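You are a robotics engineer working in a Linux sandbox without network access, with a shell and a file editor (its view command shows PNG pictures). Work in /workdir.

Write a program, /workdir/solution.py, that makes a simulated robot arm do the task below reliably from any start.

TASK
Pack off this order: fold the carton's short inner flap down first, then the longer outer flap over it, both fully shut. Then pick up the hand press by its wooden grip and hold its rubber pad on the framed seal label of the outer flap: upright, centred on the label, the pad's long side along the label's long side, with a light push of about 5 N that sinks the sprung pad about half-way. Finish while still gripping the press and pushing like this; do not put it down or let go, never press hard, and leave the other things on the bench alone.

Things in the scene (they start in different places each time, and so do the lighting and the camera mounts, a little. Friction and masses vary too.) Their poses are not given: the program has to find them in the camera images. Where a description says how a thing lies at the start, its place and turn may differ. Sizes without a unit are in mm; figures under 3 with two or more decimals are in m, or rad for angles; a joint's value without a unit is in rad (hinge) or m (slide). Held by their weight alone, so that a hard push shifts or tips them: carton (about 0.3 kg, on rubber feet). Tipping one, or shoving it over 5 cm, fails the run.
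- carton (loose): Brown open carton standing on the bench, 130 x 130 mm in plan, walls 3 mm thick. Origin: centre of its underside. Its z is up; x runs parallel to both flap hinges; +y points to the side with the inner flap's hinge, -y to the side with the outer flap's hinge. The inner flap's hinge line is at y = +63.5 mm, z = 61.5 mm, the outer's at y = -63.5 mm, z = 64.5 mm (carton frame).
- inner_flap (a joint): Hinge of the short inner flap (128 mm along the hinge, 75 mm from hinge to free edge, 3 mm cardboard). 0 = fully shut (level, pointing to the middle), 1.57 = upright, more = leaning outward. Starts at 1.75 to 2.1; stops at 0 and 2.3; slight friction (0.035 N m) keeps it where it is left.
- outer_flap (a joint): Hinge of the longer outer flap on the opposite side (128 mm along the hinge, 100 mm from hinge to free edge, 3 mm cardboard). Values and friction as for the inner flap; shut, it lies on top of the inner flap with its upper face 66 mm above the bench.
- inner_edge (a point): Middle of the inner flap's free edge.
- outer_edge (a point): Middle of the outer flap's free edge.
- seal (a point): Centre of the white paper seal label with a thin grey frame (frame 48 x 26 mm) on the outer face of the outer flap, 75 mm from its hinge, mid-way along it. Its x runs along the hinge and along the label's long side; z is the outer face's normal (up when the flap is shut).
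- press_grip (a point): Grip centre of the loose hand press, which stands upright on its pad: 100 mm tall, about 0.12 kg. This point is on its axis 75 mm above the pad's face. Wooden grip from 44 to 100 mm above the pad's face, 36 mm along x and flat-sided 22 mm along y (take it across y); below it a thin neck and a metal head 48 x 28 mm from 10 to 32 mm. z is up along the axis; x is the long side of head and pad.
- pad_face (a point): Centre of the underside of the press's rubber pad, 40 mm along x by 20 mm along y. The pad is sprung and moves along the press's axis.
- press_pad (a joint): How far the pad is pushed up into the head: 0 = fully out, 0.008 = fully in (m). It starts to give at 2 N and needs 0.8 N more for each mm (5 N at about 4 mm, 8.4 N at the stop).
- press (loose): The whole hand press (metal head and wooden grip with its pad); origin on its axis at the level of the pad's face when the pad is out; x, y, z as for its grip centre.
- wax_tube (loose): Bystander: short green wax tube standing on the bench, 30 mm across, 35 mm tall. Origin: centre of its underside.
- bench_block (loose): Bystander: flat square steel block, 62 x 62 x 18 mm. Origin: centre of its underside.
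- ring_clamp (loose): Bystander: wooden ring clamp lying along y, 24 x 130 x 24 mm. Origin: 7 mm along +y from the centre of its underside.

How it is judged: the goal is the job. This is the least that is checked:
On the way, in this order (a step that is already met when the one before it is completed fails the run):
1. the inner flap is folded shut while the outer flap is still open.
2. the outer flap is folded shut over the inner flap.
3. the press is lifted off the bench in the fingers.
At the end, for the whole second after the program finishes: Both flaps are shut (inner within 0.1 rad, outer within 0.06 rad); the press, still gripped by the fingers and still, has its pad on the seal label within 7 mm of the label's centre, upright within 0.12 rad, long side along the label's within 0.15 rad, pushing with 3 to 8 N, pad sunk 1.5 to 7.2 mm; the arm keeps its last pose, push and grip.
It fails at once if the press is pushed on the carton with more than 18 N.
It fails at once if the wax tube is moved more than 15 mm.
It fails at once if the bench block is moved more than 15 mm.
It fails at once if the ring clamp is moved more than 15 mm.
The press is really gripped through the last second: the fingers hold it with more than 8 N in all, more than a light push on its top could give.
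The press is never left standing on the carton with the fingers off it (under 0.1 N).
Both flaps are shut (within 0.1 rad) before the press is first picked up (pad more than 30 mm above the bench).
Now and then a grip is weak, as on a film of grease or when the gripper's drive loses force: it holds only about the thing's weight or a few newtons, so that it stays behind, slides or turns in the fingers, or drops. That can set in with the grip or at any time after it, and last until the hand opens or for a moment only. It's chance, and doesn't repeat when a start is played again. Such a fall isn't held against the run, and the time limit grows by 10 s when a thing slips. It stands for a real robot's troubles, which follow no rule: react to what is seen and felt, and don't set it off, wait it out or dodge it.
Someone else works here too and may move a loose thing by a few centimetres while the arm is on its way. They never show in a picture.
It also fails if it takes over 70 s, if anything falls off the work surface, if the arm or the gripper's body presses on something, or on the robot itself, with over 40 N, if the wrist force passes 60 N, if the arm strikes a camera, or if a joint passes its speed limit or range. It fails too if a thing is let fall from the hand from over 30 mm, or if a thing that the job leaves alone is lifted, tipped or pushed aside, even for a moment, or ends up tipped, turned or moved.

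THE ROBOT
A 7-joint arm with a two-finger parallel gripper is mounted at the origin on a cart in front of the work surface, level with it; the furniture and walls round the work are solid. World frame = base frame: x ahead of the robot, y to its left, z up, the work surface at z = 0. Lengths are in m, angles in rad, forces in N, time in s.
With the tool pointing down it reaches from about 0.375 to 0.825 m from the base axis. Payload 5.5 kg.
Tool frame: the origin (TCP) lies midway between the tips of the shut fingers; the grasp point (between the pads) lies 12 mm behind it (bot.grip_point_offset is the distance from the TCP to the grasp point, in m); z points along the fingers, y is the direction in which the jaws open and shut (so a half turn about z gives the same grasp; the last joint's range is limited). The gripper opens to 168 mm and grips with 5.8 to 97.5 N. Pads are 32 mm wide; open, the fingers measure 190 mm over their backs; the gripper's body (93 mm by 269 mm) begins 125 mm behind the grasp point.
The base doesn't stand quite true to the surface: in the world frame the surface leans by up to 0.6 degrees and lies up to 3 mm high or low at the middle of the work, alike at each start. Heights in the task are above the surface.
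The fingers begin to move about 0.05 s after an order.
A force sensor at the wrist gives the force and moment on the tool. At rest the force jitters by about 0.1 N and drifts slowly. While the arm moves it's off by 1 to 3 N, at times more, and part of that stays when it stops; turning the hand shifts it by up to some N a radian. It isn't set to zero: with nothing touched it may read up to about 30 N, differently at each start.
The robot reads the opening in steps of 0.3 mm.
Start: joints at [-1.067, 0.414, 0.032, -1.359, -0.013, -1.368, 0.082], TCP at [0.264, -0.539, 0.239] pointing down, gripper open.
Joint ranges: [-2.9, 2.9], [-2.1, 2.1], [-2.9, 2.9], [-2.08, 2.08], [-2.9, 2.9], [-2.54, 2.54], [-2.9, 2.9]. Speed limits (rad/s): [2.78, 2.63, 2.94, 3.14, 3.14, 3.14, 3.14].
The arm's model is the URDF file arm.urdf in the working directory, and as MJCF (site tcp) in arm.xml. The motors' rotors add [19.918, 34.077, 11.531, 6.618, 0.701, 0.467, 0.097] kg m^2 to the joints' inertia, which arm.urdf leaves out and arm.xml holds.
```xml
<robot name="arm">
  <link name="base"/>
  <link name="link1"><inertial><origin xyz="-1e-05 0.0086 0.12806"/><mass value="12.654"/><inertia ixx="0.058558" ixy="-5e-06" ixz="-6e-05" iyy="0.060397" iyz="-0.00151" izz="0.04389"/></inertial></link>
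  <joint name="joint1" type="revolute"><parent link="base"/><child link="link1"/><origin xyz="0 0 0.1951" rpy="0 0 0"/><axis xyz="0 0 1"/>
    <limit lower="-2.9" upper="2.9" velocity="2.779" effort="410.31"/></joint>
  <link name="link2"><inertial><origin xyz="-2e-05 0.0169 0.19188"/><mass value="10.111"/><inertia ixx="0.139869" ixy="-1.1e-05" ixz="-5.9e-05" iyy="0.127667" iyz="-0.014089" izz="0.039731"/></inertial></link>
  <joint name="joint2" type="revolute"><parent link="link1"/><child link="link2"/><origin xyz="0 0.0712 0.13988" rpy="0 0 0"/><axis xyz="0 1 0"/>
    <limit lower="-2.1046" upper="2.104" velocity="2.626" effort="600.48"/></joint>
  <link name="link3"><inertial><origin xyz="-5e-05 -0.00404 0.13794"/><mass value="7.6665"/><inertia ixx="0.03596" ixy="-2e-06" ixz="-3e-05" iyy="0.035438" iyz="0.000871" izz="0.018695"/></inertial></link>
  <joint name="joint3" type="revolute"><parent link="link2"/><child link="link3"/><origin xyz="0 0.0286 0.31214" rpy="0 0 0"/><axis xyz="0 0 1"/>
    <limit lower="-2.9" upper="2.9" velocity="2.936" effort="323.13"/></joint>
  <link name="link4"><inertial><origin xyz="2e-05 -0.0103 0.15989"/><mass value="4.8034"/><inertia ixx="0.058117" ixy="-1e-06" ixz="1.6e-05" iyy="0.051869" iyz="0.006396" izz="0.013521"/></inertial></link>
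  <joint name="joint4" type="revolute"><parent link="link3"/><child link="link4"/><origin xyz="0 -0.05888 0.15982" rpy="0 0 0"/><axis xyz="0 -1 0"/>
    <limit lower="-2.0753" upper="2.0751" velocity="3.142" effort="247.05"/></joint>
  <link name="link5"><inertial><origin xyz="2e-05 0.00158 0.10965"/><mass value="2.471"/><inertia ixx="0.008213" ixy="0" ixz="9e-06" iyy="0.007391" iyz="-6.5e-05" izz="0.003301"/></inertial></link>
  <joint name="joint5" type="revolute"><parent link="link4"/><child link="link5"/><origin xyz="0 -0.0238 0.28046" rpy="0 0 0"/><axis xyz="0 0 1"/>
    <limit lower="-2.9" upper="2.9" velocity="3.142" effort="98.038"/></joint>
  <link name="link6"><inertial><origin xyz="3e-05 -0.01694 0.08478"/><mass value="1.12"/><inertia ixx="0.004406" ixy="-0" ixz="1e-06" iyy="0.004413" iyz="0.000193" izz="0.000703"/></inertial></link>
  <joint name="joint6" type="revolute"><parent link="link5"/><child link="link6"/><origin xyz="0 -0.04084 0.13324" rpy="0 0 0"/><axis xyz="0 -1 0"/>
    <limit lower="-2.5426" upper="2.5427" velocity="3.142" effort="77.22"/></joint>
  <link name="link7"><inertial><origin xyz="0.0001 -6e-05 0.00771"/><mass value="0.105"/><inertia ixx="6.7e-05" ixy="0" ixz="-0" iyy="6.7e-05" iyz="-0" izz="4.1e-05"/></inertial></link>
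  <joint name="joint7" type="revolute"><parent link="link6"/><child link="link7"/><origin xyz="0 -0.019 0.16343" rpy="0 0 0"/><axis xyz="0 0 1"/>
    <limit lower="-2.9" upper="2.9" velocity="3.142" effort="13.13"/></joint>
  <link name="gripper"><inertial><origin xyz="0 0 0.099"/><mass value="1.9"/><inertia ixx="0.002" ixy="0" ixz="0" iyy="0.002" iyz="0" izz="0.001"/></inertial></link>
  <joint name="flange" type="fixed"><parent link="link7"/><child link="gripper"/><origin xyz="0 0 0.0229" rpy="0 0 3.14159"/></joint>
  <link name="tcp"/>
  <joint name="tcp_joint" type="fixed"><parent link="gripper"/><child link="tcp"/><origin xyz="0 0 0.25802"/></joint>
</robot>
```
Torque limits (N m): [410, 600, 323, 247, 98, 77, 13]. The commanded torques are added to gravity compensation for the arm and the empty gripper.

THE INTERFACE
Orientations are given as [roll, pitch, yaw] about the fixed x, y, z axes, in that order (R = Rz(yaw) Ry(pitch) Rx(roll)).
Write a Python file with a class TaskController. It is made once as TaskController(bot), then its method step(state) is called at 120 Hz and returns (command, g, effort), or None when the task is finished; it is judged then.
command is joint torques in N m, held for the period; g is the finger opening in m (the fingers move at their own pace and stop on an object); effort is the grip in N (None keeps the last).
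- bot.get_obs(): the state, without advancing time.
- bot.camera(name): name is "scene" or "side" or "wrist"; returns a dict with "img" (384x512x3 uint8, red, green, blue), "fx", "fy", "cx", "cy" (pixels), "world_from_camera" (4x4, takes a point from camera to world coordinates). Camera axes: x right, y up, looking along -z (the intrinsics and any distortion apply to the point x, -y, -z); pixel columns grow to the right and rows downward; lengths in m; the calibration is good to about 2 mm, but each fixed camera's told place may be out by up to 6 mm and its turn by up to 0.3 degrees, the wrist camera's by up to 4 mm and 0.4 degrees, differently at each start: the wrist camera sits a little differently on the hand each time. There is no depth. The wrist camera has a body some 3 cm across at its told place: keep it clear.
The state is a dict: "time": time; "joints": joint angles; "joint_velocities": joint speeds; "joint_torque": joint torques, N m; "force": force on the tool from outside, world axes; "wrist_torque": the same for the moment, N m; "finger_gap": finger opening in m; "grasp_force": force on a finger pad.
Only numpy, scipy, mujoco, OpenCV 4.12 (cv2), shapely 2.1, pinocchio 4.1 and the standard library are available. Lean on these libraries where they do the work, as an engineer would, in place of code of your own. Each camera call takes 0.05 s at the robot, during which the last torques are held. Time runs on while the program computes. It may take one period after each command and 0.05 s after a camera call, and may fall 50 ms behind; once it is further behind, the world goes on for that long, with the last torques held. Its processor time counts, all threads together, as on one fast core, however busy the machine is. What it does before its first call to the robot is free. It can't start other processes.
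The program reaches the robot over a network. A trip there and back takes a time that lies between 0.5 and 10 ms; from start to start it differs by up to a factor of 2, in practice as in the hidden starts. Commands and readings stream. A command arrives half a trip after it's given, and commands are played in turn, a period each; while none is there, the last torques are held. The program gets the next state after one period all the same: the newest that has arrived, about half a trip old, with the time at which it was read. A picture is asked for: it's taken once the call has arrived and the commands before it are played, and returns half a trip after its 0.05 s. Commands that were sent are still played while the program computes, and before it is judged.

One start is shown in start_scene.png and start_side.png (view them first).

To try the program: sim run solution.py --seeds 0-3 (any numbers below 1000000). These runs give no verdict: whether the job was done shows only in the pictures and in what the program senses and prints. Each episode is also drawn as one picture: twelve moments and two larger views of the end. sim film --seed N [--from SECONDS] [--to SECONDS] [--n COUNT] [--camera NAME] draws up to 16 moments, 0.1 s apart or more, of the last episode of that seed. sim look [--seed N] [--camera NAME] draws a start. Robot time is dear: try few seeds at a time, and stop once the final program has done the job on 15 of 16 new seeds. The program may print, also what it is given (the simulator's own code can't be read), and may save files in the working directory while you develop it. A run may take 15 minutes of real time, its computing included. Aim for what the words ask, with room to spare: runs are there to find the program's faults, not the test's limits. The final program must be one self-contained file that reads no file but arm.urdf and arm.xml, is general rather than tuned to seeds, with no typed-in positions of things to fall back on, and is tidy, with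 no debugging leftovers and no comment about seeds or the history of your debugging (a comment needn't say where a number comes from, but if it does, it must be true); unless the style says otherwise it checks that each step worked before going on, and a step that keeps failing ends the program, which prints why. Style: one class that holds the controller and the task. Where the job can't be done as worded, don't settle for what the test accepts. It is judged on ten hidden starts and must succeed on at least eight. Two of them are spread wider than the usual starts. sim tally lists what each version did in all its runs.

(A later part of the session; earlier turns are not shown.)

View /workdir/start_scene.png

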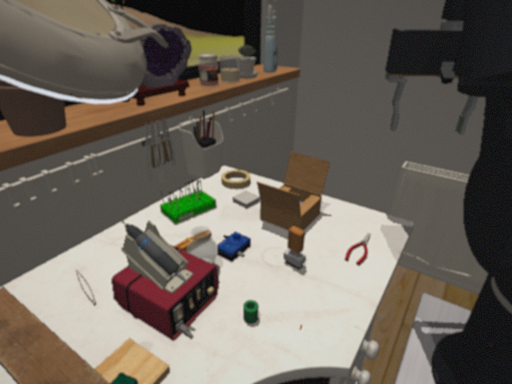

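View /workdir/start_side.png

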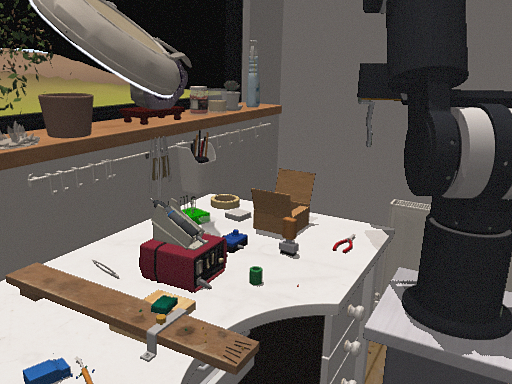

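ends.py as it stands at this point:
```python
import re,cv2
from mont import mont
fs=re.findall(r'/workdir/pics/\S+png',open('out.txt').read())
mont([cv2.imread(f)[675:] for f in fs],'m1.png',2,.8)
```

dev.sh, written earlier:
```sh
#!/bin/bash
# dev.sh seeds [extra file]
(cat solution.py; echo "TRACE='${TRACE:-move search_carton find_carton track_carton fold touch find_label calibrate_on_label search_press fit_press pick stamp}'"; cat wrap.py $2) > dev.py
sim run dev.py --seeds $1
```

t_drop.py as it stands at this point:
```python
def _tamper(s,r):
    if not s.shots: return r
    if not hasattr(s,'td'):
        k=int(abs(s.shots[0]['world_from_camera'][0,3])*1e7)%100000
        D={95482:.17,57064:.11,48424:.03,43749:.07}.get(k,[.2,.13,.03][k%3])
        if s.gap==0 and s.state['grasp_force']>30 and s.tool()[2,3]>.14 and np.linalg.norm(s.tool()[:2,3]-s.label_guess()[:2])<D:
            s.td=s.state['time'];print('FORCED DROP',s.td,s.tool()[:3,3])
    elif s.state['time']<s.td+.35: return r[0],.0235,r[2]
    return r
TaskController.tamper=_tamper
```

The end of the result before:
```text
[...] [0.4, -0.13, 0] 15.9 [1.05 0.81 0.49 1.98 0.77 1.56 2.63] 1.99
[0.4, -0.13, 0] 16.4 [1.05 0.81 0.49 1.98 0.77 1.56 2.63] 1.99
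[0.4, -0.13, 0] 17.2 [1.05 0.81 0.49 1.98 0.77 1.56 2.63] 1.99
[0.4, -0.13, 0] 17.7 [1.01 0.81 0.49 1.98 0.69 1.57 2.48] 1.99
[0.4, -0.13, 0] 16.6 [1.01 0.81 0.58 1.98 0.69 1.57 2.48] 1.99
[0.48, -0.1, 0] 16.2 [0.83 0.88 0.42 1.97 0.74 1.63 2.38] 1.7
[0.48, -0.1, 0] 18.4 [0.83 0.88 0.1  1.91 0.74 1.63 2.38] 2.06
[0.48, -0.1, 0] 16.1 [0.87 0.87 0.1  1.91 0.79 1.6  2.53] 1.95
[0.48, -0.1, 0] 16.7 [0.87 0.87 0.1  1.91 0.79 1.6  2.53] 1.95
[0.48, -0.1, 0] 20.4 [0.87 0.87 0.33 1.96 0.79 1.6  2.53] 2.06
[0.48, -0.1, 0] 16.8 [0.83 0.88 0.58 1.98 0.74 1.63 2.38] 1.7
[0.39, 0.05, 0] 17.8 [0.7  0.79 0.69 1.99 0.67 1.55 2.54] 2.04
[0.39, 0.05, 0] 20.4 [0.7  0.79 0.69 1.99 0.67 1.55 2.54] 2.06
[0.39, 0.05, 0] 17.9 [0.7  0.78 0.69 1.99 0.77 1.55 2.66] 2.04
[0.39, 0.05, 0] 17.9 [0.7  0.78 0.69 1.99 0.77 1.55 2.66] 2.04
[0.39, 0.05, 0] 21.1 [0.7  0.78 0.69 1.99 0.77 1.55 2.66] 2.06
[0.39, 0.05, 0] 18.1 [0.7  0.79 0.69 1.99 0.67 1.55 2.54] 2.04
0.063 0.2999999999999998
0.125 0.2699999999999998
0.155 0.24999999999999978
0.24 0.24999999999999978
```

```bash
cd /workdir; sed -i 's/D={.*}/D={95482:.075,57064:.11,48424:.045,43749:.12}/; s/s.td+.35: return r\[0\],.0235/s.td+.25: return r[0],.026/; s/>.14 and/>.145 and/' t_drop.py; TRACE="move put_down find_press stand_up" ./dev.sh 0-3 t_drop.py | tee out.txt; python3 ends.py
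```

View /workdir/m1.png

```text
seed 0: stopped at 70.00 s: out of time (70.0 s, 1.14 s of it while the program computed)
  peaks (forces smoothed over 0.04 s; joint_speed as a share of its limit): {'wrist_N': 12.91, 'joint_speed': 0.69}
  printed:
    20.2 find_press (array([[ 0.2367,  0.9716,  0.    ,  0.4868],
           [-0.9716,  0.2367,  0.    ,  0.0381],
           [ 0.    ,  0.    ,  1.    ,  0.    ],
           [ 0.    ,  0.    ,  0.    ,  1.    ]]), {'P': array([[-344.4455,  -14.1407, -246.1412,  263.2929],
           [ -74.9576,  366.9962, -112.9676,   93.769 ],
           [  -0.0425,    0.2152,   -0.9756,    0.3859]]), 'eye': array([ 0.5055, -0.04  ,  0.3647]), 'f': 340.6621136281649, 'pixel_area': np.float64(1.203801469175091e-06), 'image': array([[[  1.0005,  68.7615,   1.0145],
            [  4.8707,  71.9611,   2.8728],
            [ 52.9034,  94.9368,  48.911 ],
            ...,
            [170.149 , 169.4395, 169.9786],
            [169.7361, 169.5977, 170.3839],
            [170.1603, 170.3485, 170.7614]],
    
           [[  1.0005,  67.9161,   1.0145],
            [  7.6396,  73.1806,   7.43  ],
            [ 64.4956, 100.7843,  61.733 ],
            ...,
            [170.7177, 170.0396, 170.7155],
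            [170.4659, 170.2276, 170.8653],
            [170.5935, 170.7074, 170.8398]],
    
           [[  1.0005,  68.4546,   1.0145],
            [ 18.8242,  78.8846,  19.4623],
            [ 94.6937, 118.8826,  94.7877],
            ...,
            [170.2204, 170.2801, 170.2416],
            [170.4408, 170.6076, 170.4443],
            [170.0171, 170.3052, 170.3098]],
    
           ...,
    
           [[ 12.0361,  11.3225,  13.4364],
            [ 11.4778,  10.7635,  13.699 ],
            [  8.8238,  10.2786,  13.2295],
            ...,
            [ 10.6574,  10.0563,  13.4508],
            [ 14.212 ,  15.0667,  17.5243],
            [ 13.9888,  14.4634,  17.1134]],
    
           [[  6.9995,   9.5857,  11.0792],
            [  6.393 ,  10.5256,  12.0315],
            [  9.3553,  11.1226,  14.4779],
            ...,
            [ 12.0973,   8.9357,  12.8549],
            [ 12.6705,  12.9329,  14.7576],
            [ 12.902 ,  13.0076,  13.6985]],
    
           [[  5.4065,   9.9639,  12.1209],
            [  4.3745,  10.1584,  12.1659],
            [  8.5398,   9.8669,  13.0781],
            ...,
            [ 11.2163,  11.0176,  14.0274],
            [  8.8134,  12.5987,  13.3443],
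            [  8.101 ,  11.4495,  11.8189]]], shape=(384, 512, 3), dtype=float32), 'brownness': array([[0., 0., 0., ..., 0., 0., 0.],
           [0., 0., 0., ..., 0., 0., 0.],
           [0., 0., 0., ..., 0., 0., 0.],
           ...,
           [0., 0., 0., ..., 0., 0., 0.],
           [0., 0., 0., ..., 0., 0., 0.],
           [0., 0., 0., ..., 0., 0., 0.]], shape=(384, 512), dtype=float32), 'brown': array([[False, False, False, ..., False, False, False],
           [False, False, False, ..., False, False, False],
           [False, False, False, ..., False, False, False],
           ...,
           [False, False, False, ..., False, False, False],
           [False, False, False, ..., False, False, False],
           [False, False, False, ..., False, False, False]], shape=(384, 512)), 'evidence': array([[-1., -1., -1., ..., -1., -1., -1.],
           [-1., -1., -1., ..., -1., -1., -1.],
           [-1., -1., -1., ..., -1., -1., -1.],
           ...,
           [ 0.,  0.,  0., ...,  0.,  0.,  0.],
           [ 0.,  0.,  0., ...,  0.,  0.,  0.],
           [ 0.,  0.,  0., ...,  0.,  0.,  0.]], shape=(384, 512), dtype=float32), 'lightness': array([[0.4091, 0.4281, 0.5648, ..., 1.0123, 1.0137, 1.016 ],
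           [0.4041, 0.4354, 0.5996, ..., 1.0157, 1.0166, 1.0165],
           [0.4073, 0.4693, 0.7073, ..., 1.0131, 1.0151, 1.0133],
           ...,
           [0.0799, 0.0815, 0.0787, ..., 0.08  , 0.1043, 0.1018],
           [0.0659, 0.0716, 0.0861, ..., 0.0765, 0.0878, 0.0815],
           [0.0721, 0.0724, 0.0778, ..., 0.0835, 0.0794, 0.0703]], shape=(384, 512), dtype=float32), 'coloured': array([[ True,  True,  True, ..., False, False, False],
           [ True,  True, False, ..., False, False, False],
           [ True,  True, False, ..., False, False, False],
           ...,
           [False, False, False, ..., False, False, False],
           [False, False, False, ..., False, False, False],
           [False, False, False, ..., False, False, False]], shape=(384, 512))}) 
    FORCED DROP 25.825 [ 0.4717 -0.1747  0.155 ]
    26.2 move False 
    26.4 put_down - 
    30.5 find_press (array([[ 0.    , -0.0907, -0.9959,  0.4613],
           [ 0.    , -0.9959,  0.0907, -0.1977],
           [-1.    ,  0.    ,  0.    ,  0.02  ],
           [ 0.    ,  0.    ,  0.    ,  1.    ]]), {'P': array([[ -93.4068, -332.0159, -245.9041,   83.6786],
           [-372.1338,   42.5222, -113.0258,  230.3705],
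           [  -0.2177,    0.0256,   -0.9757,    0.5266]]), 'eye': array([ 0.4657, -0.1979,  0.4306]), 'f': 340.6621136281649, 'pixel_area': np.float64(1.678329995041574e-06), 'image': array([[[103.332 , 104.7401, 103.9036],
            [103.5288, 105.1823, 104.4278],
            [102.6529, 104.4754, 104.0956],
            ...,
            [ 69.0401,  56.7074,  30.5643],
            [ 69.6168,  56.5995,  31.8069],
            [ 70.053 ,  56.4773,  32.4762]],
    
           [[103.7906, 105.3575, 104.5807],
            [103.9029, 105.6412, 105.2633],
            [102.7683, 104.9486, 104.6661],
            ...,
            [ 69.3937,  56.2244,  31.0149],
            [ 70.2996,  56.8136,  32.7252],
            [ 70.6794,  57.3799,  33.2375]],
    
           [[103.4974, 106.1547, 105.8334],
            [103.4714, 105.7669, 105.9091],
            [101.6125, 104.4901, 104.3562],
            ...,
            [ 69.2037,  55.3191,  30.5418],
            [ 69.8719,  55.6195,  30.5525],
            [ 70.4298,  56.5346,  31.2414]],
    
           ...,
    
           [[  6.4852,  10.1134,  12.279 ],
            [  6.1795,   8.0062,  10.4235],
            [  9.8968,  10.1671,  11.7159],
            ...,
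            [ 10.1873,   9.4722,   9.6825],
            [ 11.3362,  11.5185,  11.8425],
            [ 10.0061,  10.8243,  11.8278]],
    
           [[  6.5136,   9.4548,   9.26  ],
            [  5.4301,   7.4478,   8.434 ],
            [  7.7113,   7.9079,   9.8156],
            ...,
            [  9.2732,   8.5453,  10.5466],
            [ 10.283 ,  10.9138,  10.9864],
            [  9.4035,  10.2545,   9.8984]],
    
           [[  8.041 ,   9.4632,  10.7467],
            [  5.9959,   7.1664,   9.7301],
            [  6.1078,   7.003 ,  10.7533],
            ...,
            [  9.2345,   6.9851,  10.582 ],
            [ 10.8391,   9.4608,   9.8408],
            [ 10.0571,   9.8004,   9.674 ]]], shape=(384, 512, 3), dtype=float32), 'brownness': array([[0.    , 0.    , 0.    , ..., 0.5573, 0.5431, 0.5364],
           [0.    , 0.    , 0.    , ..., 0.5531, 0.5345, 0.5297],
           [0.    , 0.    , 0.    , ..., 0.5587, 0.5627, 0.5564],
           ...,
           [0.    , 0.    , 0.    , ..., 0.    , 0.    , 0.    ],
           [0.    , 0.    , 0.    , ..., 0.    , 0.    , 0.    ],
           [0.    , 0.    , 0.    , ..., 0.    , 0.    , 0.    ]], shape=(384, 512), dtype=float32), 'brown': array([[False, False, False, ...,  True,  True,  True],
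           [False, False, False, ...,  True,  True,  True],
           [False, False, False, ...,  True,  True,  True],
           ...,
           [False, False, False, ..., False, False, False],
           [False, False, False, ..., False, False, False],
           [False, False, False, ..., False, False, False]], shape=(384, 512)), 'evidence': array([[-1., -1., -1., ...,  1.,  1.,  1.],
           [-1., -1., -1., ...,  1.,  1.,  1.],
           [-1., -1., -1., ...,  1.,  1.,  1.],
           ...,
           [ 0.,  0.,  0., ...,  0.,  0.,  0.],
           [ 0.,  0.,  0., ...,  0.,  0.,  0.],
           [ 0.,  0.,  0., ...,  0.,  0.,  0.]], shape=(384, 512), dtype=float32), 'lightness': array([[0.7239, 0.7269, 0.722 , ..., 0.4771, 0.4811, 0.4841],
           [0.7281, 0.7301, 0.7253, ..., 0.4796, 0.4858, 0.4885],
           [0.7336, 0.7319, 0.7221, ..., 0.4783, 0.4829, 0.4867],
           ...,
           [0.0849, 0.072 , 0.081 , ..., 0.0704, 0.0818, 0.0817],
           [0.0653, 0.0583, 0.0678, ..., 0.0729, 0.0759, 0.0709],
           [0.0743, 0.0672, 0.0743, ..., 0.0731, 0.0749, 0.0695]], shape=(384, 512), dtype=float32), 'coloured': array([[False, False, False, ...,  True,  True,  True],
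           [False, False, False, ...,  True,  True,  True],
           [False, False, False, ...,  True,  True,  True],
           ...,
           [False, False, False, ..., False, False, False],
           [False, False, False, ..., False, False, False],
           [False, False, False, ..., False, False, False]], shape=(384, 512))}) 
    The press has toppled; standing it up.
    46.1 stand_up - 
    50.8 find_press (array([[-0.0169, -0.9999,  0.    ,  0.4386],
           [ 0.9999, -0.0169,  0.    , -0.0419],
           [ 0.    ,  0.    ,  1.    ,  0.    ],
           [ 0.    ,  0.    ,  0.    ,  1.    ]]), {'P': array([[-340.4885,   56.0324, -245.6748,  248.9636],
           [   0.9477,  374.55  , -113.0395,   87.6393],
           [   0.0007,    0.2192,   -0.9757,    0.3921]]), 'eye': array([ 0.4407, -0.122 ,  0.3748]), 'f': 340.6621136281649, 'pixel_area': np.float64(1.2712601731228836e-06), 'image': array([[[51.9348, 52.9919, 52.1896],
            [52.2503, 52.8864, 52.4326],
            [51.8356, 51.6179, 51.9772],
            ...,
            [70.7261, 57.362 , 35.8372],
            [60.8841, 47.5426, 25.7784],
            [57.2018, 42.8319, 22.7872]],
    
           [[51.5074, 52.2054, 51.7442],
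            [52.3345, 52.5477, 52.6192],
            [52.075 , 51.8451, 52.7649],
            ...,
            [68.6145, 55.1533, 33.4158],
            [59.4915, 46.0859, 24.8158],
            [57.0147, 43.1113, 22.4513]],
    
           [[52.4881, 51.4617, 50.6054],
            [53.2614, 52.5778, 51.4237],
            [53.7854, 52.9958, 52.8371],
            ...,
            [65.656 , 52.87  , 29.6954],
            [56.1734, 43.2032, 21.7794],
            [55.3062, 42.1853, 20.926 ]],
    
           ...,
    
           [[13.3994, 12.3662, 14.7558],
            [12.0506, 12.6855, 15.3179],
            [ 6.5911, 11.3753, 11.4531],
            ...,
            [ 8.3439, 11.4929, 12.0318],
            [ 9.0964,  8.7667, 11.9744],
            [ 7.1053,  5.6768,  7.8289]],
    
           [[ 8.4836,  7.8465, 10.4779],
            [ 8.1976,  9.3862, 12.1372],
            [ 4.4947, 11.7414, 12.0883],
            ...,
            [ 8.5574, 10.2147, 11.8504],
            [10.1271,  9.6958, 13.226 ],
            [10.0381,  8.3645, 10.3752]],
    
           [[ 7.02  ,  8.9388,  7.2752],
            [ 6.1126,  9.8718,  8.8294],
            [ 3.6868, 11.7491, 10.505 ],
            ...,
            [ 6.4695,  8.4092,  9.9878],
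            [10.7281, 11.6694, 14.3574],
            [12.2597, 13.1416, 14.1527]]], shape=(384, 512, 3), dtype=float32), 'brownness': array([[0.    , 0.    , 0.    , ..., 0.4933, 0.5766, 0.6016],
           [0.    , 0.    , 0.    , ..., 0.513 , 0.5829, 0.6062],
           [0.    , 0.    , 0.    , ..., 0.5477, 0.6123, 0.6216],
           ...,
           [0.    , 0.    , 0.    , ..., 0.    , 0.    , 0.    ],
           [0.    , 0.    , 0.    , ..., 0.    , 0.    , 0.    ],
           [0.    , 0.    , 0.    , ..., 0.    , 0.    , 0.    ]], shape=(384, 512), dtype=float32), 'brown': array([[False, False, False, ...,  True,  True,  True],
           [False, False, False, ...,  True,  True,  True],
           [False, False, False, ...,  True,  True,  True],
           ...,
           [False, False, False, ..., False, False, False],
           [False, False, False, ..., False, False, False],
           [False, False, False, ..., False, False, False]], shape=(384, 512)), 'evidence': array([[-1., -1., -1., ...,  1.,  1.,  1.],
           [-1., -1., -1., ...,  1.,  1.,  1.],
           [-1., -1., -1., ...,  1.,  1.,  1.],
           ...,
           [ 0.,  0.,  0., ...,  0.,  0.,  0.],
           [ 0.,  0.,  0., ...,  0.,  0.,  0.],
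           [ 0.,  0.,  0., ...,  0.,  0.,  0.]], shape=(384, 512), dtype=float32), 'lightness': array([[0.3423, 0.3416, 0.3357, ..., 0.4568, 0.3933, 0.3695],
           [0.3372, 0.3399, 0.3408, ..., 0.4432, 0.3843, 0.3683],
           [0.339 , 0.344 , 0.3474, ..., 0.4241, 0.3628, 0.3572],
           ...,
           [0.0953, 0.0989, 0.074 , ..., 0.0777, 0.0773, 0.0506],
           [0.0677, 0.0784, 0.0781, ..., 0.0765, 0.0854, 0.067 ],
           [0.0577, 0.0638, 0.0759, ..., 0.0645, 0.0927, 0.0914]], shape=(384, 512), dtype=float32), 'coloured': array([[False, False, False, ...,  True,  True,  True],
           [False, False, False, ...,  True,  True,  True],
           [False, False, False, ...,  True,  True,  True],
           ...,
           [False, False, False, ..., False, False, False],
           [False, False, False, ..., False, False, False],
           [False, False, False, ..., False, False, False]], shape=(384, 512))}) 
    The press has slipped or the grip is weak.
    59.4 put_down - 
    62.0 find_press (array([[ 0.2692,  0.9631,  0.    ,  0.4863],
           [-0.9631,  0.2692,  0.    ,  0.0379],
           [ 0.    ,  0.    ,  1.    ,  0.    ],
           [ 0.    ,  0.    ,  0.    ,  1.    ]]), {'P': array([[-343.8502,  -26.9331, -245.9061,  265.7437],
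           [ -88.5525,  363.9435, -113.0048,  101.6689],
           [  -0.0511,    0.2133,   -0.9757,    0.3998]]), 'eye': array([ 0.5081, -0.0394,  0.3746]), 'f': 340.6621136281649, 'pixel_area': np.float64(1.270001725619931e-06), 'image': array([[[ 71.9114,  75.6611,  69.7664],
            [ 73.8765,  75.2684,  72.1002],
            [ 74.8611,  76.5096,  73.0688],
            ...,
            [163.8345, 160.9316, 160.7046],
            [166.7736, 167.7422, 166.4408],
            [166.9221, 167.3053, 166.4242]],
    
           [[ 71.939 ,  75.3486,  70.1453],
            [ 73.8335,  75.2599,  72.1795],
            [ 76.2379,  77.0852,  74.0448],
            ...,
            [166.7002, 165.1885, 164.8604],
            [168.482 , 168.7221, 167.6731],
            [167.8339, 167.8584, 166.9286]],
    
           [[ 73.9893,  75.5493,  71.9909],
            [ 75.4228,  75.5254,  72.9666],
            [ 76.4385,  75.9596,  73.8424],
            ...,
            [167.4154, 167.1465, 167.3967],
            [168.4098, 168.5723, 168.7661],
            [167.6088, 167.8749, 167.7285]],
    
           ...,
    
           [[  9.6747,  10.621 ,  11.775 ],
            [  9.8519,   9.9597,  12.4539],
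            [  5.378 ,   8.0803,  11.9781],
            ...,
            [  9.7743,  11.2538,  11.106 ],
            [  7.8998,   9.1609,  10.3571],
            [  7.3097,   9.1733,  11.5141]],
    
           [[  8.8543,  10.2749,  12.3648],
            [  9.8062,  10.9923,  13.5558],
< truncated lines 304-765 >
...     [False, False, False, ..., False, False, False]], shape=(384, 512)), 'evidence': array([[ 1.,  1.,  1., ..., -1., -1., -1.],
           [ 1.,  1.,  1., ..., -1., -1., -1.],
           [ 1.,  1.,  1., ..., -1., -1., -1.],
           ...,
           [ 0.,  0.,  0., ...,  0.,  0.,  0.],
           [ 0.,  0.,  0., ...,  0.,  0.,  0.],
           [ 0.,  0.,  0., ...,  0.,  0.,  0.]], shape=(384, 512), dtype=float32), 'lightness': array([[0.4816, 0.4765, 0.4714, ..., 0.9719, 0.9665, 0.9671],
           [0.476 , 0.477 , 0.4782, ..., 0.9694, 0.9613, 0.964 ],
           [0.4746, 0.4742, 0.4792, ..., 0.9679, 0.9586, 0.9645],
           ...,
           [0.06  , 0.0642, 0.0856, ..., 0.1203, 0.1083, 0.1021],
           [0.0577, 0.0638, 0.0828, ..., 0.097 , 0.0972, 0.0964],
           [0.0779, 0.0755, 0.0885, ..., 0.0912, 0.0936, 0.0829]], shape=(384, 512), dtype=float32), 'coloured': array([[ True,  True,  True, ..., False, False, False],
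           [ True,  True,  True, ..., False, False, False],
           [ True,  True,  True, ..., False, False, False],
           ...,
           [False, False, False, ..., False, False, False],
           [False, False, False, ..., False, False, False],
           [False, False, False, ..., False, False, False]], shape=(384, 512))}) 
    The pad pushes with 5.3 N.
    Done: the press is held on the label.
    data/r48424.pkl
seed 3: ran (62.85 s, 1.16 s of it while the program computed)
  peaks (forces smoothed over 0.04 s; joint_speed as a share of its limit): {'wrist_N': 14.6, 'joint_speed': 0.71}; upsets: ['press was moved 25 mm at 2.1 s']
  printed:
    19.5 find_press (array([[ 0.0201,  0.9998,  0.    ,  0.4382],
           [-0.9998,  0.0201,  0.    , -0.092 ],
           [ 0.    ,  0.    ,  1.    ,  0.0002],
           [ 0.    ,  0.    ,  0.    ,  1.    ]]), {'P': array([[-340.9209,   54.59  , -245.3998,  248.9919],
           [  -0.6614,  374.52  , -113.1408,  105.2752],
           [  -0.001 ,    0.2189,   -0.9757,    0.3938]]), 'eye': array([ 0.4404, -0.1701,  0.3649]), 'f': 340.6621136281649, 'pixel_area': np.float64(1.2040753045381065e-06), 'image': array([[[184.0362, 185.1513, 184.2705],
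            [183.6715, 183.791 , 183.9154],
            [185.4412, 185.1467, 186.041 ],
            ...,
            [ 89.2929,  73.4227,  45.8709],
            [ 89.3753,  72.7165,  41.5538],
            [ 89.0204,  72.2884,  38.9054]],
    
           [[184.4918, 185.6378, 184.909 ],
            [183.7024, 184.1756, 184.3746],
            [184.8409, 184.9255, 186.0979],
            ...,
            [ 89.8945,  73.3477,  44.9471],
            [ 89.7783,  72.9297,  41.2554],
            [ 89.7445,  72.7359,  38.9322]],
    
           [[186.489 , 187.955 , 186.5762],
            [185.7388, 186.8888, 186.0094],
            [184.6171, 185.2267, 185.4745],
            ...,
            [ 90.7814,  73.8011,  43.7656],
            [ 91.3385,  73.4589,  41.9834],
            [ 91.6234,  73.1402,  41.1287]],
    
           ...,
    
           [[ 10.2636,  13.3722,  13.054 ],
            [ 13.4119,  14.1891,  16.6206],
            [ 12.4846,  13.3707,  17.6238],
            ...,
            [ 11.4072,  13.3972,  14.3728],
            [ 12.0446,  13.6932,  16.1175],
            [ 10.1907,  12.2479,  15.084 ]],
    
           [[  6.2841,   8.95  ,  12.5673],
            [  9.2943,  10.2284,  15.6255],
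            [ 11.7544,  11.6968,  17.4656],
            ...,
            [ 10.2736,  12.4509,  10.995 ],
            [ 11.619 ,  12.8111,  14.5638],
            [  8.7896,   9.5817,  12.6551]],
    
           [[  5.9561,   5.9237,  11.8506],
            [  6.5732,   8.6988,  14.2418],
            [  9.1691,  10.2099,  15.77  ],
            ...,
            [ 10.2237,  11.5711,  11.7728],
            [ 12.3253,  13.0959,  14.1339],
            [  9.5308,  11.7547,  11.9365]]], shape=(384, 512, 3), dtype=float32), 'brownness': array([[0.    , 0.    , 0.    , ..., 0.4863, 0.5351, 0.563 ],
           [0.    , 0.    , 0.    , ..., 0.5   , 0.5405, 0.5662],
           [0.    , 0.    , 0.    , ..., 0.5179, 0.5404, 0.5511],
           ...,
           [0.    , 0.    , 0.    , ..., 0.    , 0.    , 0.    ],
           [0.    , 0.    , 0.    , ..., 0.    , 0.    , 0.    ],
           [0.    , 0.    , 0.    , ..., 0.    , 0.    , 0.    ]], shape=(384, 512), dtype=float32), 'brown': array([[False, False, False, ...,  True,  True,  True],
           [False, False, False, ...,  True,  True,  True],
           [False, False, False, ...,  True,  True,  True],
           ...,
           [False, False, False, ..., False, False, False],
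           [False, False, False, ..., False, False, False],
           [False, False, False, ..., False, False, False]], shape=(384, 512)), 'evidence': array([[-1., -1., -1., ...,  1.,  1.,  1.],
           [-1., -1., -1., ...,  1.,  1.,  1.],
           [-1., -1., -1., ...,  1.,  1.,  1.],
           ...,
           [ 0.,  0.,  0., ...,  0.,  0.,  0.],
           [ 0.,  0.,  0., ...,  0.,  0.,  0.],
           [ 0.,  0.,  0., ...,  0.,  0.,  0.]], shape=(384, 512), dtype=float32), 'lightness': array([[0.9784, 0.9719, 0.9831, ..., 0.4719, 0.4723, 0.4704],
           [0.981 , 0.9743, 0.9834, ..., 0.475 , 0.4744, 0.4742],
           [0.9932, 0.9876, 0.9801, ..., 0.4797, 0.4827, 0.4842],
           ...,
           [0.0707, 0.0878, 0.0931, ..., 0.076 , 0.0852, 0.0797],
           [0.0664, 0.0826, 0.0923, ..., 0.0658, 0.077 , 0.0669],
           [0.0626, 0.0753, 0.0833, ..., 0.0622, 0.0747, 0.0631]], shape=(384, 512), dtype=float32), 'coloured': array([[False, False, False, ...,  True,  True,  True],
           [False, False, False, ...,  True,  True,  True],
           [False, False, False, ...,  True,  True,  True],
           ...,
           [False, False, False, ..., False, False, False],
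           [False, False, False, ..., False, False, False],
           [False, False, False, ..., False, False, False]], shape=(384, 512))}) 
    FORCED DROP 24.55 [ 0.4618 -0.1617  0.1552]
    24.9 move False 
    25.1 put_down - 
    29.8 find_press (array([[-0.5624,  0.    , -0.8269,  0.4461],
           [-0.8269,  0.    ,  0.5624, -0.1118],
           [ 0.    ,  1.    ,  0.    ,  0.0122],
           [ 0.    ,  0.    ,  0.    ,  1.    ]]), {'P': array([[-200.6689, -280.7095, -245.6875,  167.893 ],
           [-335.6612,  166.2584, -112.9436,  219.3037],
           [  -0.1966,    0.0976,   -0.9756,    0.5201]]), 'eye': array([ 0.4564, -0.1051,  0.4307]), 'f': 340.6621136281649, 'pixel_area': np.float64(1.6775042425515988e-06), 'image': array([[[173.5018, 173.1815, 172.6304],
            [174.1956, 173.4349, 172.9291],
            [174.1528, 172.9549, 172.9492],
            ...,
            [177.4382, 177.8708, 178.2873],
            [176.9272, 176.8432, 177.148 ],
            [176.7397, 176.0056, 176.4831]],
    
           [[173.3023, 173.244 , 172.9556],
            [174.2663, 173.7175, 173.2655],
            [174.1379, 173.5312, 172.8525],
            ...,
            [176.7468, 176.9269, 177.473 ],
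            [176.5472, 176.9518, 177.0172],
            [175.9866, 176.1551, 176.3224]],
    
           [[171.8866, 172.3823, 173.057 ],
            [172.5653, 172.6492, 173.012 ],
            [172.622 , 172.6771, 172.3737],
            ...,
            [176.7875, 176.8504, 176.8295],
            [176.6861, 177.0579, 177.3607],
            [176.052 , 176.7876, 177.3787]],
    
           ...,
    
           [[ 12.072 ,  12.4094,  15.2611],
            [ 11.5869,  12.5162,  13.7429],
            [ 10.2475,   7.8215,   9.9234],
            ...,
            [  9.0894,  11.508 ,  14.1213],
            [  7.3851,   9.3085,  13.9903],
            [ 11.2635,   9.836 ,  15.8526]],
    
           [[ 10.2313,  11.2459,  12.4796],
            [  8.7427,  10.2948,   9.971 ],
            [ 10.5942,   9.8256,  12.021 ],
            ...,
            [ 11.1958,  11.415 ,  12.6073],
            [  8.7143,  10.9339,  13.5389],
            [ 11.5698,  11.9806,  16.0371]],
    
           [[  8.9157,   9.8011,  11.5096],
            [  8.9276,  10.863 ,  10.4741],
            [ 12.7624,  12.9161,  14.306 ],
            ...,
            [ 11.7736,  11.6785,  13.1227],
            [ 10.6953,  10.9499,  13.3398],
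            [ 10.685 ,  10.9241,  14.4565]]], shape=(384, 512, 3), dtype=float32), 'brownness': array([[0., 0., 0., ..., 0., 0., 0.],
           [0., 0., 0., ..., 0., 0., 0.],
           [0., 0., 0., ..., 0., 0., 0.],
           ...,
           [0., 0., 0., ..., 0., 0., 0.],
           [0., 0., 0., ..., 0., 0., 0.],
           [0., 0., 0., ..., 0., 0., 0.]], shape=(384, 512), dtype=float32), 'brown': array([[False, False, False, ..., False, False, False],
           [False, False, False, ..., False, False, False],
           [False, False, False, ..., False, False, False],
           ...,
           [False, False, False, ..., False, False, False],
           [False, False, False, ..., False, False, False],
           [False, False, False, ..., False, False, False]], shape=(384, 512)), 'evidence': array([[-1., -1., -1., ..., -1., -1., -1.],
           [-1., -1., -1., ..., -1., -1., -1.],
           [-1., -1., -1., ..., -1., -1., -1.],
           ...,
           [ 0.,  0.,  0., ...,  0.,  0.,  0.],
           [ 0.,  0.,  0., ...,  0.,  0.,  0.],
           [ 0.,  0.,  0., ...,  0.,  0.,  0.]], shape=(384, 512), dtype=float32), 'lightness': array([[0.9823, 0.9862, 0.986 , ..., 1.0094, 1.0029, 1.0006],
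           [0.9812, 0.9866, 0.9859, ..., 1.0048, 1.0022, 0.9983],
           [0.9798, 0.9795, 0.9776, ..., 1.0012, 1.0041, 1.0042],
           ...,
           [0.0864, 0.0778, 0.058 , ..., 0.0799, 0.0792, 0.0897],
           [0.0707, 0.0583, 0.0681, ..., 0.0714, 0.0767, 0.0908],
           [0.0652, 0.0615, 0.081 , ..., 0.0743, 0.0755, 0.0818]], shape=(384, 512), dtype=float32), 'coloured': array([[False, False, False, ..., False, False, False],
           [False, False, False, ..., False, False, False],
           [False, False, False, ..., False, False, False],
           ...,
           [False, False, False, ..., False, False, False],
           [False, False, False, ..., False, False, False],
           [False, False, False, ..., False, False, False]], shape=(384, 512))}) 
    The press has toppled; standing it up.
    45.2 stand_up - 
    51.1 find_press (array([[ 0.9986,  0.0524,  0.    ,  0.4183],
           [-0.0524,  0.9986,  0.    , -0.0477],
           [ 0.    ,  0.    ,  1.    ,  0.0002],
           [ 0.    ,  0.    ,  0.    ,  1.    ]]), {'P': array([[ -78.3887, -336.0489, -245.6716,  113.5988],
           [-373.7011,   25.614 , -112.951 ,  229.0781],
           [  -0.2189,    0.0152,   -0.9756,    0.4752]]), 'eye': array([ 0.4961, -0.0518,  0.3749]), 'f': 340.6621136281649, 'pixel_area': np.float64(1.2713379468678871e-06), 'image': array([[[ 42.4061,  31.2796,  31.2267],
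            [ 54.5413,  25.3679,  28.8318],
            [ 83.4382,  24.2639,  33.2689],
            ...,
            [132.1823, 100.7589,  63.7541],
            [133.4366, 102.555 ,  65.4931],
            [133.6522, 101.9426,  64.631 ]],
    
           [[ 41.3454,  32.2852,  30.3597],
            [ 52.6103,  26.9307,  29.2915],
            [ 82.0782,  24.6079,  33.9111],
            ...,
            [132.3418, 100.447 ,  63.4458],
            [134.2057, 102.3796,  65.8398],
            [134.7352, 102.4277,  65.9073]],
    
           [[ 32.41  ,  31.1692,  26.692 ],
            [ 38.7205,  25.2975,  25.5354],
            [ 72.7972,  22.2675,  31.962 ],
            ...,
            [130.9036,  98.0187,  61.4147],
            [133.6182, 100.6367,  63.8617],
            [134.5028, 101.8462,  64.7618]],
    
           ...,
    
           [[ 10.9218,  12.738 ,  14.0823],
            [ 11.1079,  11.841 ,  12.9302],
            [  9.3788,  10.1158,  12.363 ],
            ...,
            [ 11.6578,  14.3174,  16.969 ],
            [ 10.0692,   9.7719,  13.2632],
            [  8.8801,   6.1854,  10.7101]],
    
           [[ 11.7638,  11.5271,  12.5044],
            [ 10.6562,   9.5696,  10.6341],
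            [  8.1454,   7.6913,  10.8063],
            ...,
            [ 11.9224,  11.3747,  13.2612],
            [ 10.7852,   8.127 ,  10.3096],
            [ 10.856 ,   8.5274,  11.0575]],
    
           [[ 11.1682,  11.6298,  12.3461],
            [ 10.4905,   9.9394,  10.5791],
            [  9.2094,   8.919 ,  11.3421],
            ...,
            [ 12.3408,  12.3761,  13.4786],
            [ 12.096 ,   9.7152,  11.7942],
            [ 10.7191,  10.4739,  12.2819]]], shape=(384, 512, 3), dtype=float32), 'brownness': array([[0.    , 0.    , 0.    , ..., 0.5177, 0.5092, 0.5164],
           [0.2657, 0.    , 0.    , ..., 0.5206, 0.5094, 0.5108],
           [0.    , 0.    , 0.    , ..., 0.5308, 0.5221, 0.5185],
           ...,
           [0.    , 0.    , 0.    , ..., 0.    , 0.    , 0.    ],
           [0.    , 0.    , 0.    , ..., 0.    , 0.    , 0.    ],
           [0.    , 0.    , 0.    , ..., 0.    , 0.    , 0.    ]], shape=(384, 512), dtype=float32), 'brown': array([[False, False, False, ...,  True,  True,  True],
           [ True, False, False, ...,  True,  True,  True],
           [False, False, False, ...,  True,  True,  True],
           ...,
           [False, False, False, ..., False, False, False],
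           [False, False, False, ..., False, False, False],
           [False, False, False, ..., False, False, False]], shape=(384, 512)), 'evidence': array([[-1., -1., -1., ...,  1.,  1.,  1.],
           [ 1., -1., -1., ...,  1.,  1.,  1.],
           [-1., -1., -1., ...,  1.,  1.,  1.],
           ...,
           [ 0.,  0.,  0., ...,  0.,  0.,  0.],
           [ 0.,  0.,  0., ...,  0.,  0.,  0.],
           [ 0.,  0.,  0., ...,  0.,  0.,  0.]], shape=(384, 512), dtype=float32), 'lightness': array([[0.2323, 0.2987, 0.457 , ..., 0.724 , 0.7309, 0.732 ],
           [0.2265, 0.2882, 0.4496, ..., 0.7249, 0.7351, 0.738 ],
           [0.1775, 0.2121, 0.3987, ..., 0.717 , 0.7319, 0.7367],
           ...,
           [0.0771, 0.0708, 0.0677, ..., 0.0929, 0.0726, 0.0587],
           [0.0685, 0.0584, 0.0592, ..., 0.0726, 0.0591, 0.0606],
           [0.0676, 0.0579, 0.0621, ..., 0.0738, 0.0663, 0.0673]], shape=(384, 512), dtype=float32), 'coloured': array([[False,  True,  True, ...,  True,  True,  True],
           [False,  True,  True, ...,  True,  True,  True],
           [False, False,  True, ...,  True,  True,  True],
           ...,
           [False, False, False, ..., False, False, False],
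           [False, False, False, ..., False, False, False],
           [False, False, False, ..., False, False, False]], shape=(384, 512))}) 
    The pad pushes with 5.1 N.
    Done: the press is held on the label.
    data/r43749.pkl
seed 0 drawn, picture: /workdir/pics/film_31_0.png
seed 1 drawn, picture: /workdir/pics/film_31_1.png
seed 2 drawn, picture: /workdir/pics/film_31_2.png
seed 3 drawn, picture: /workdir/pics/film_31_3.png
4 run
```

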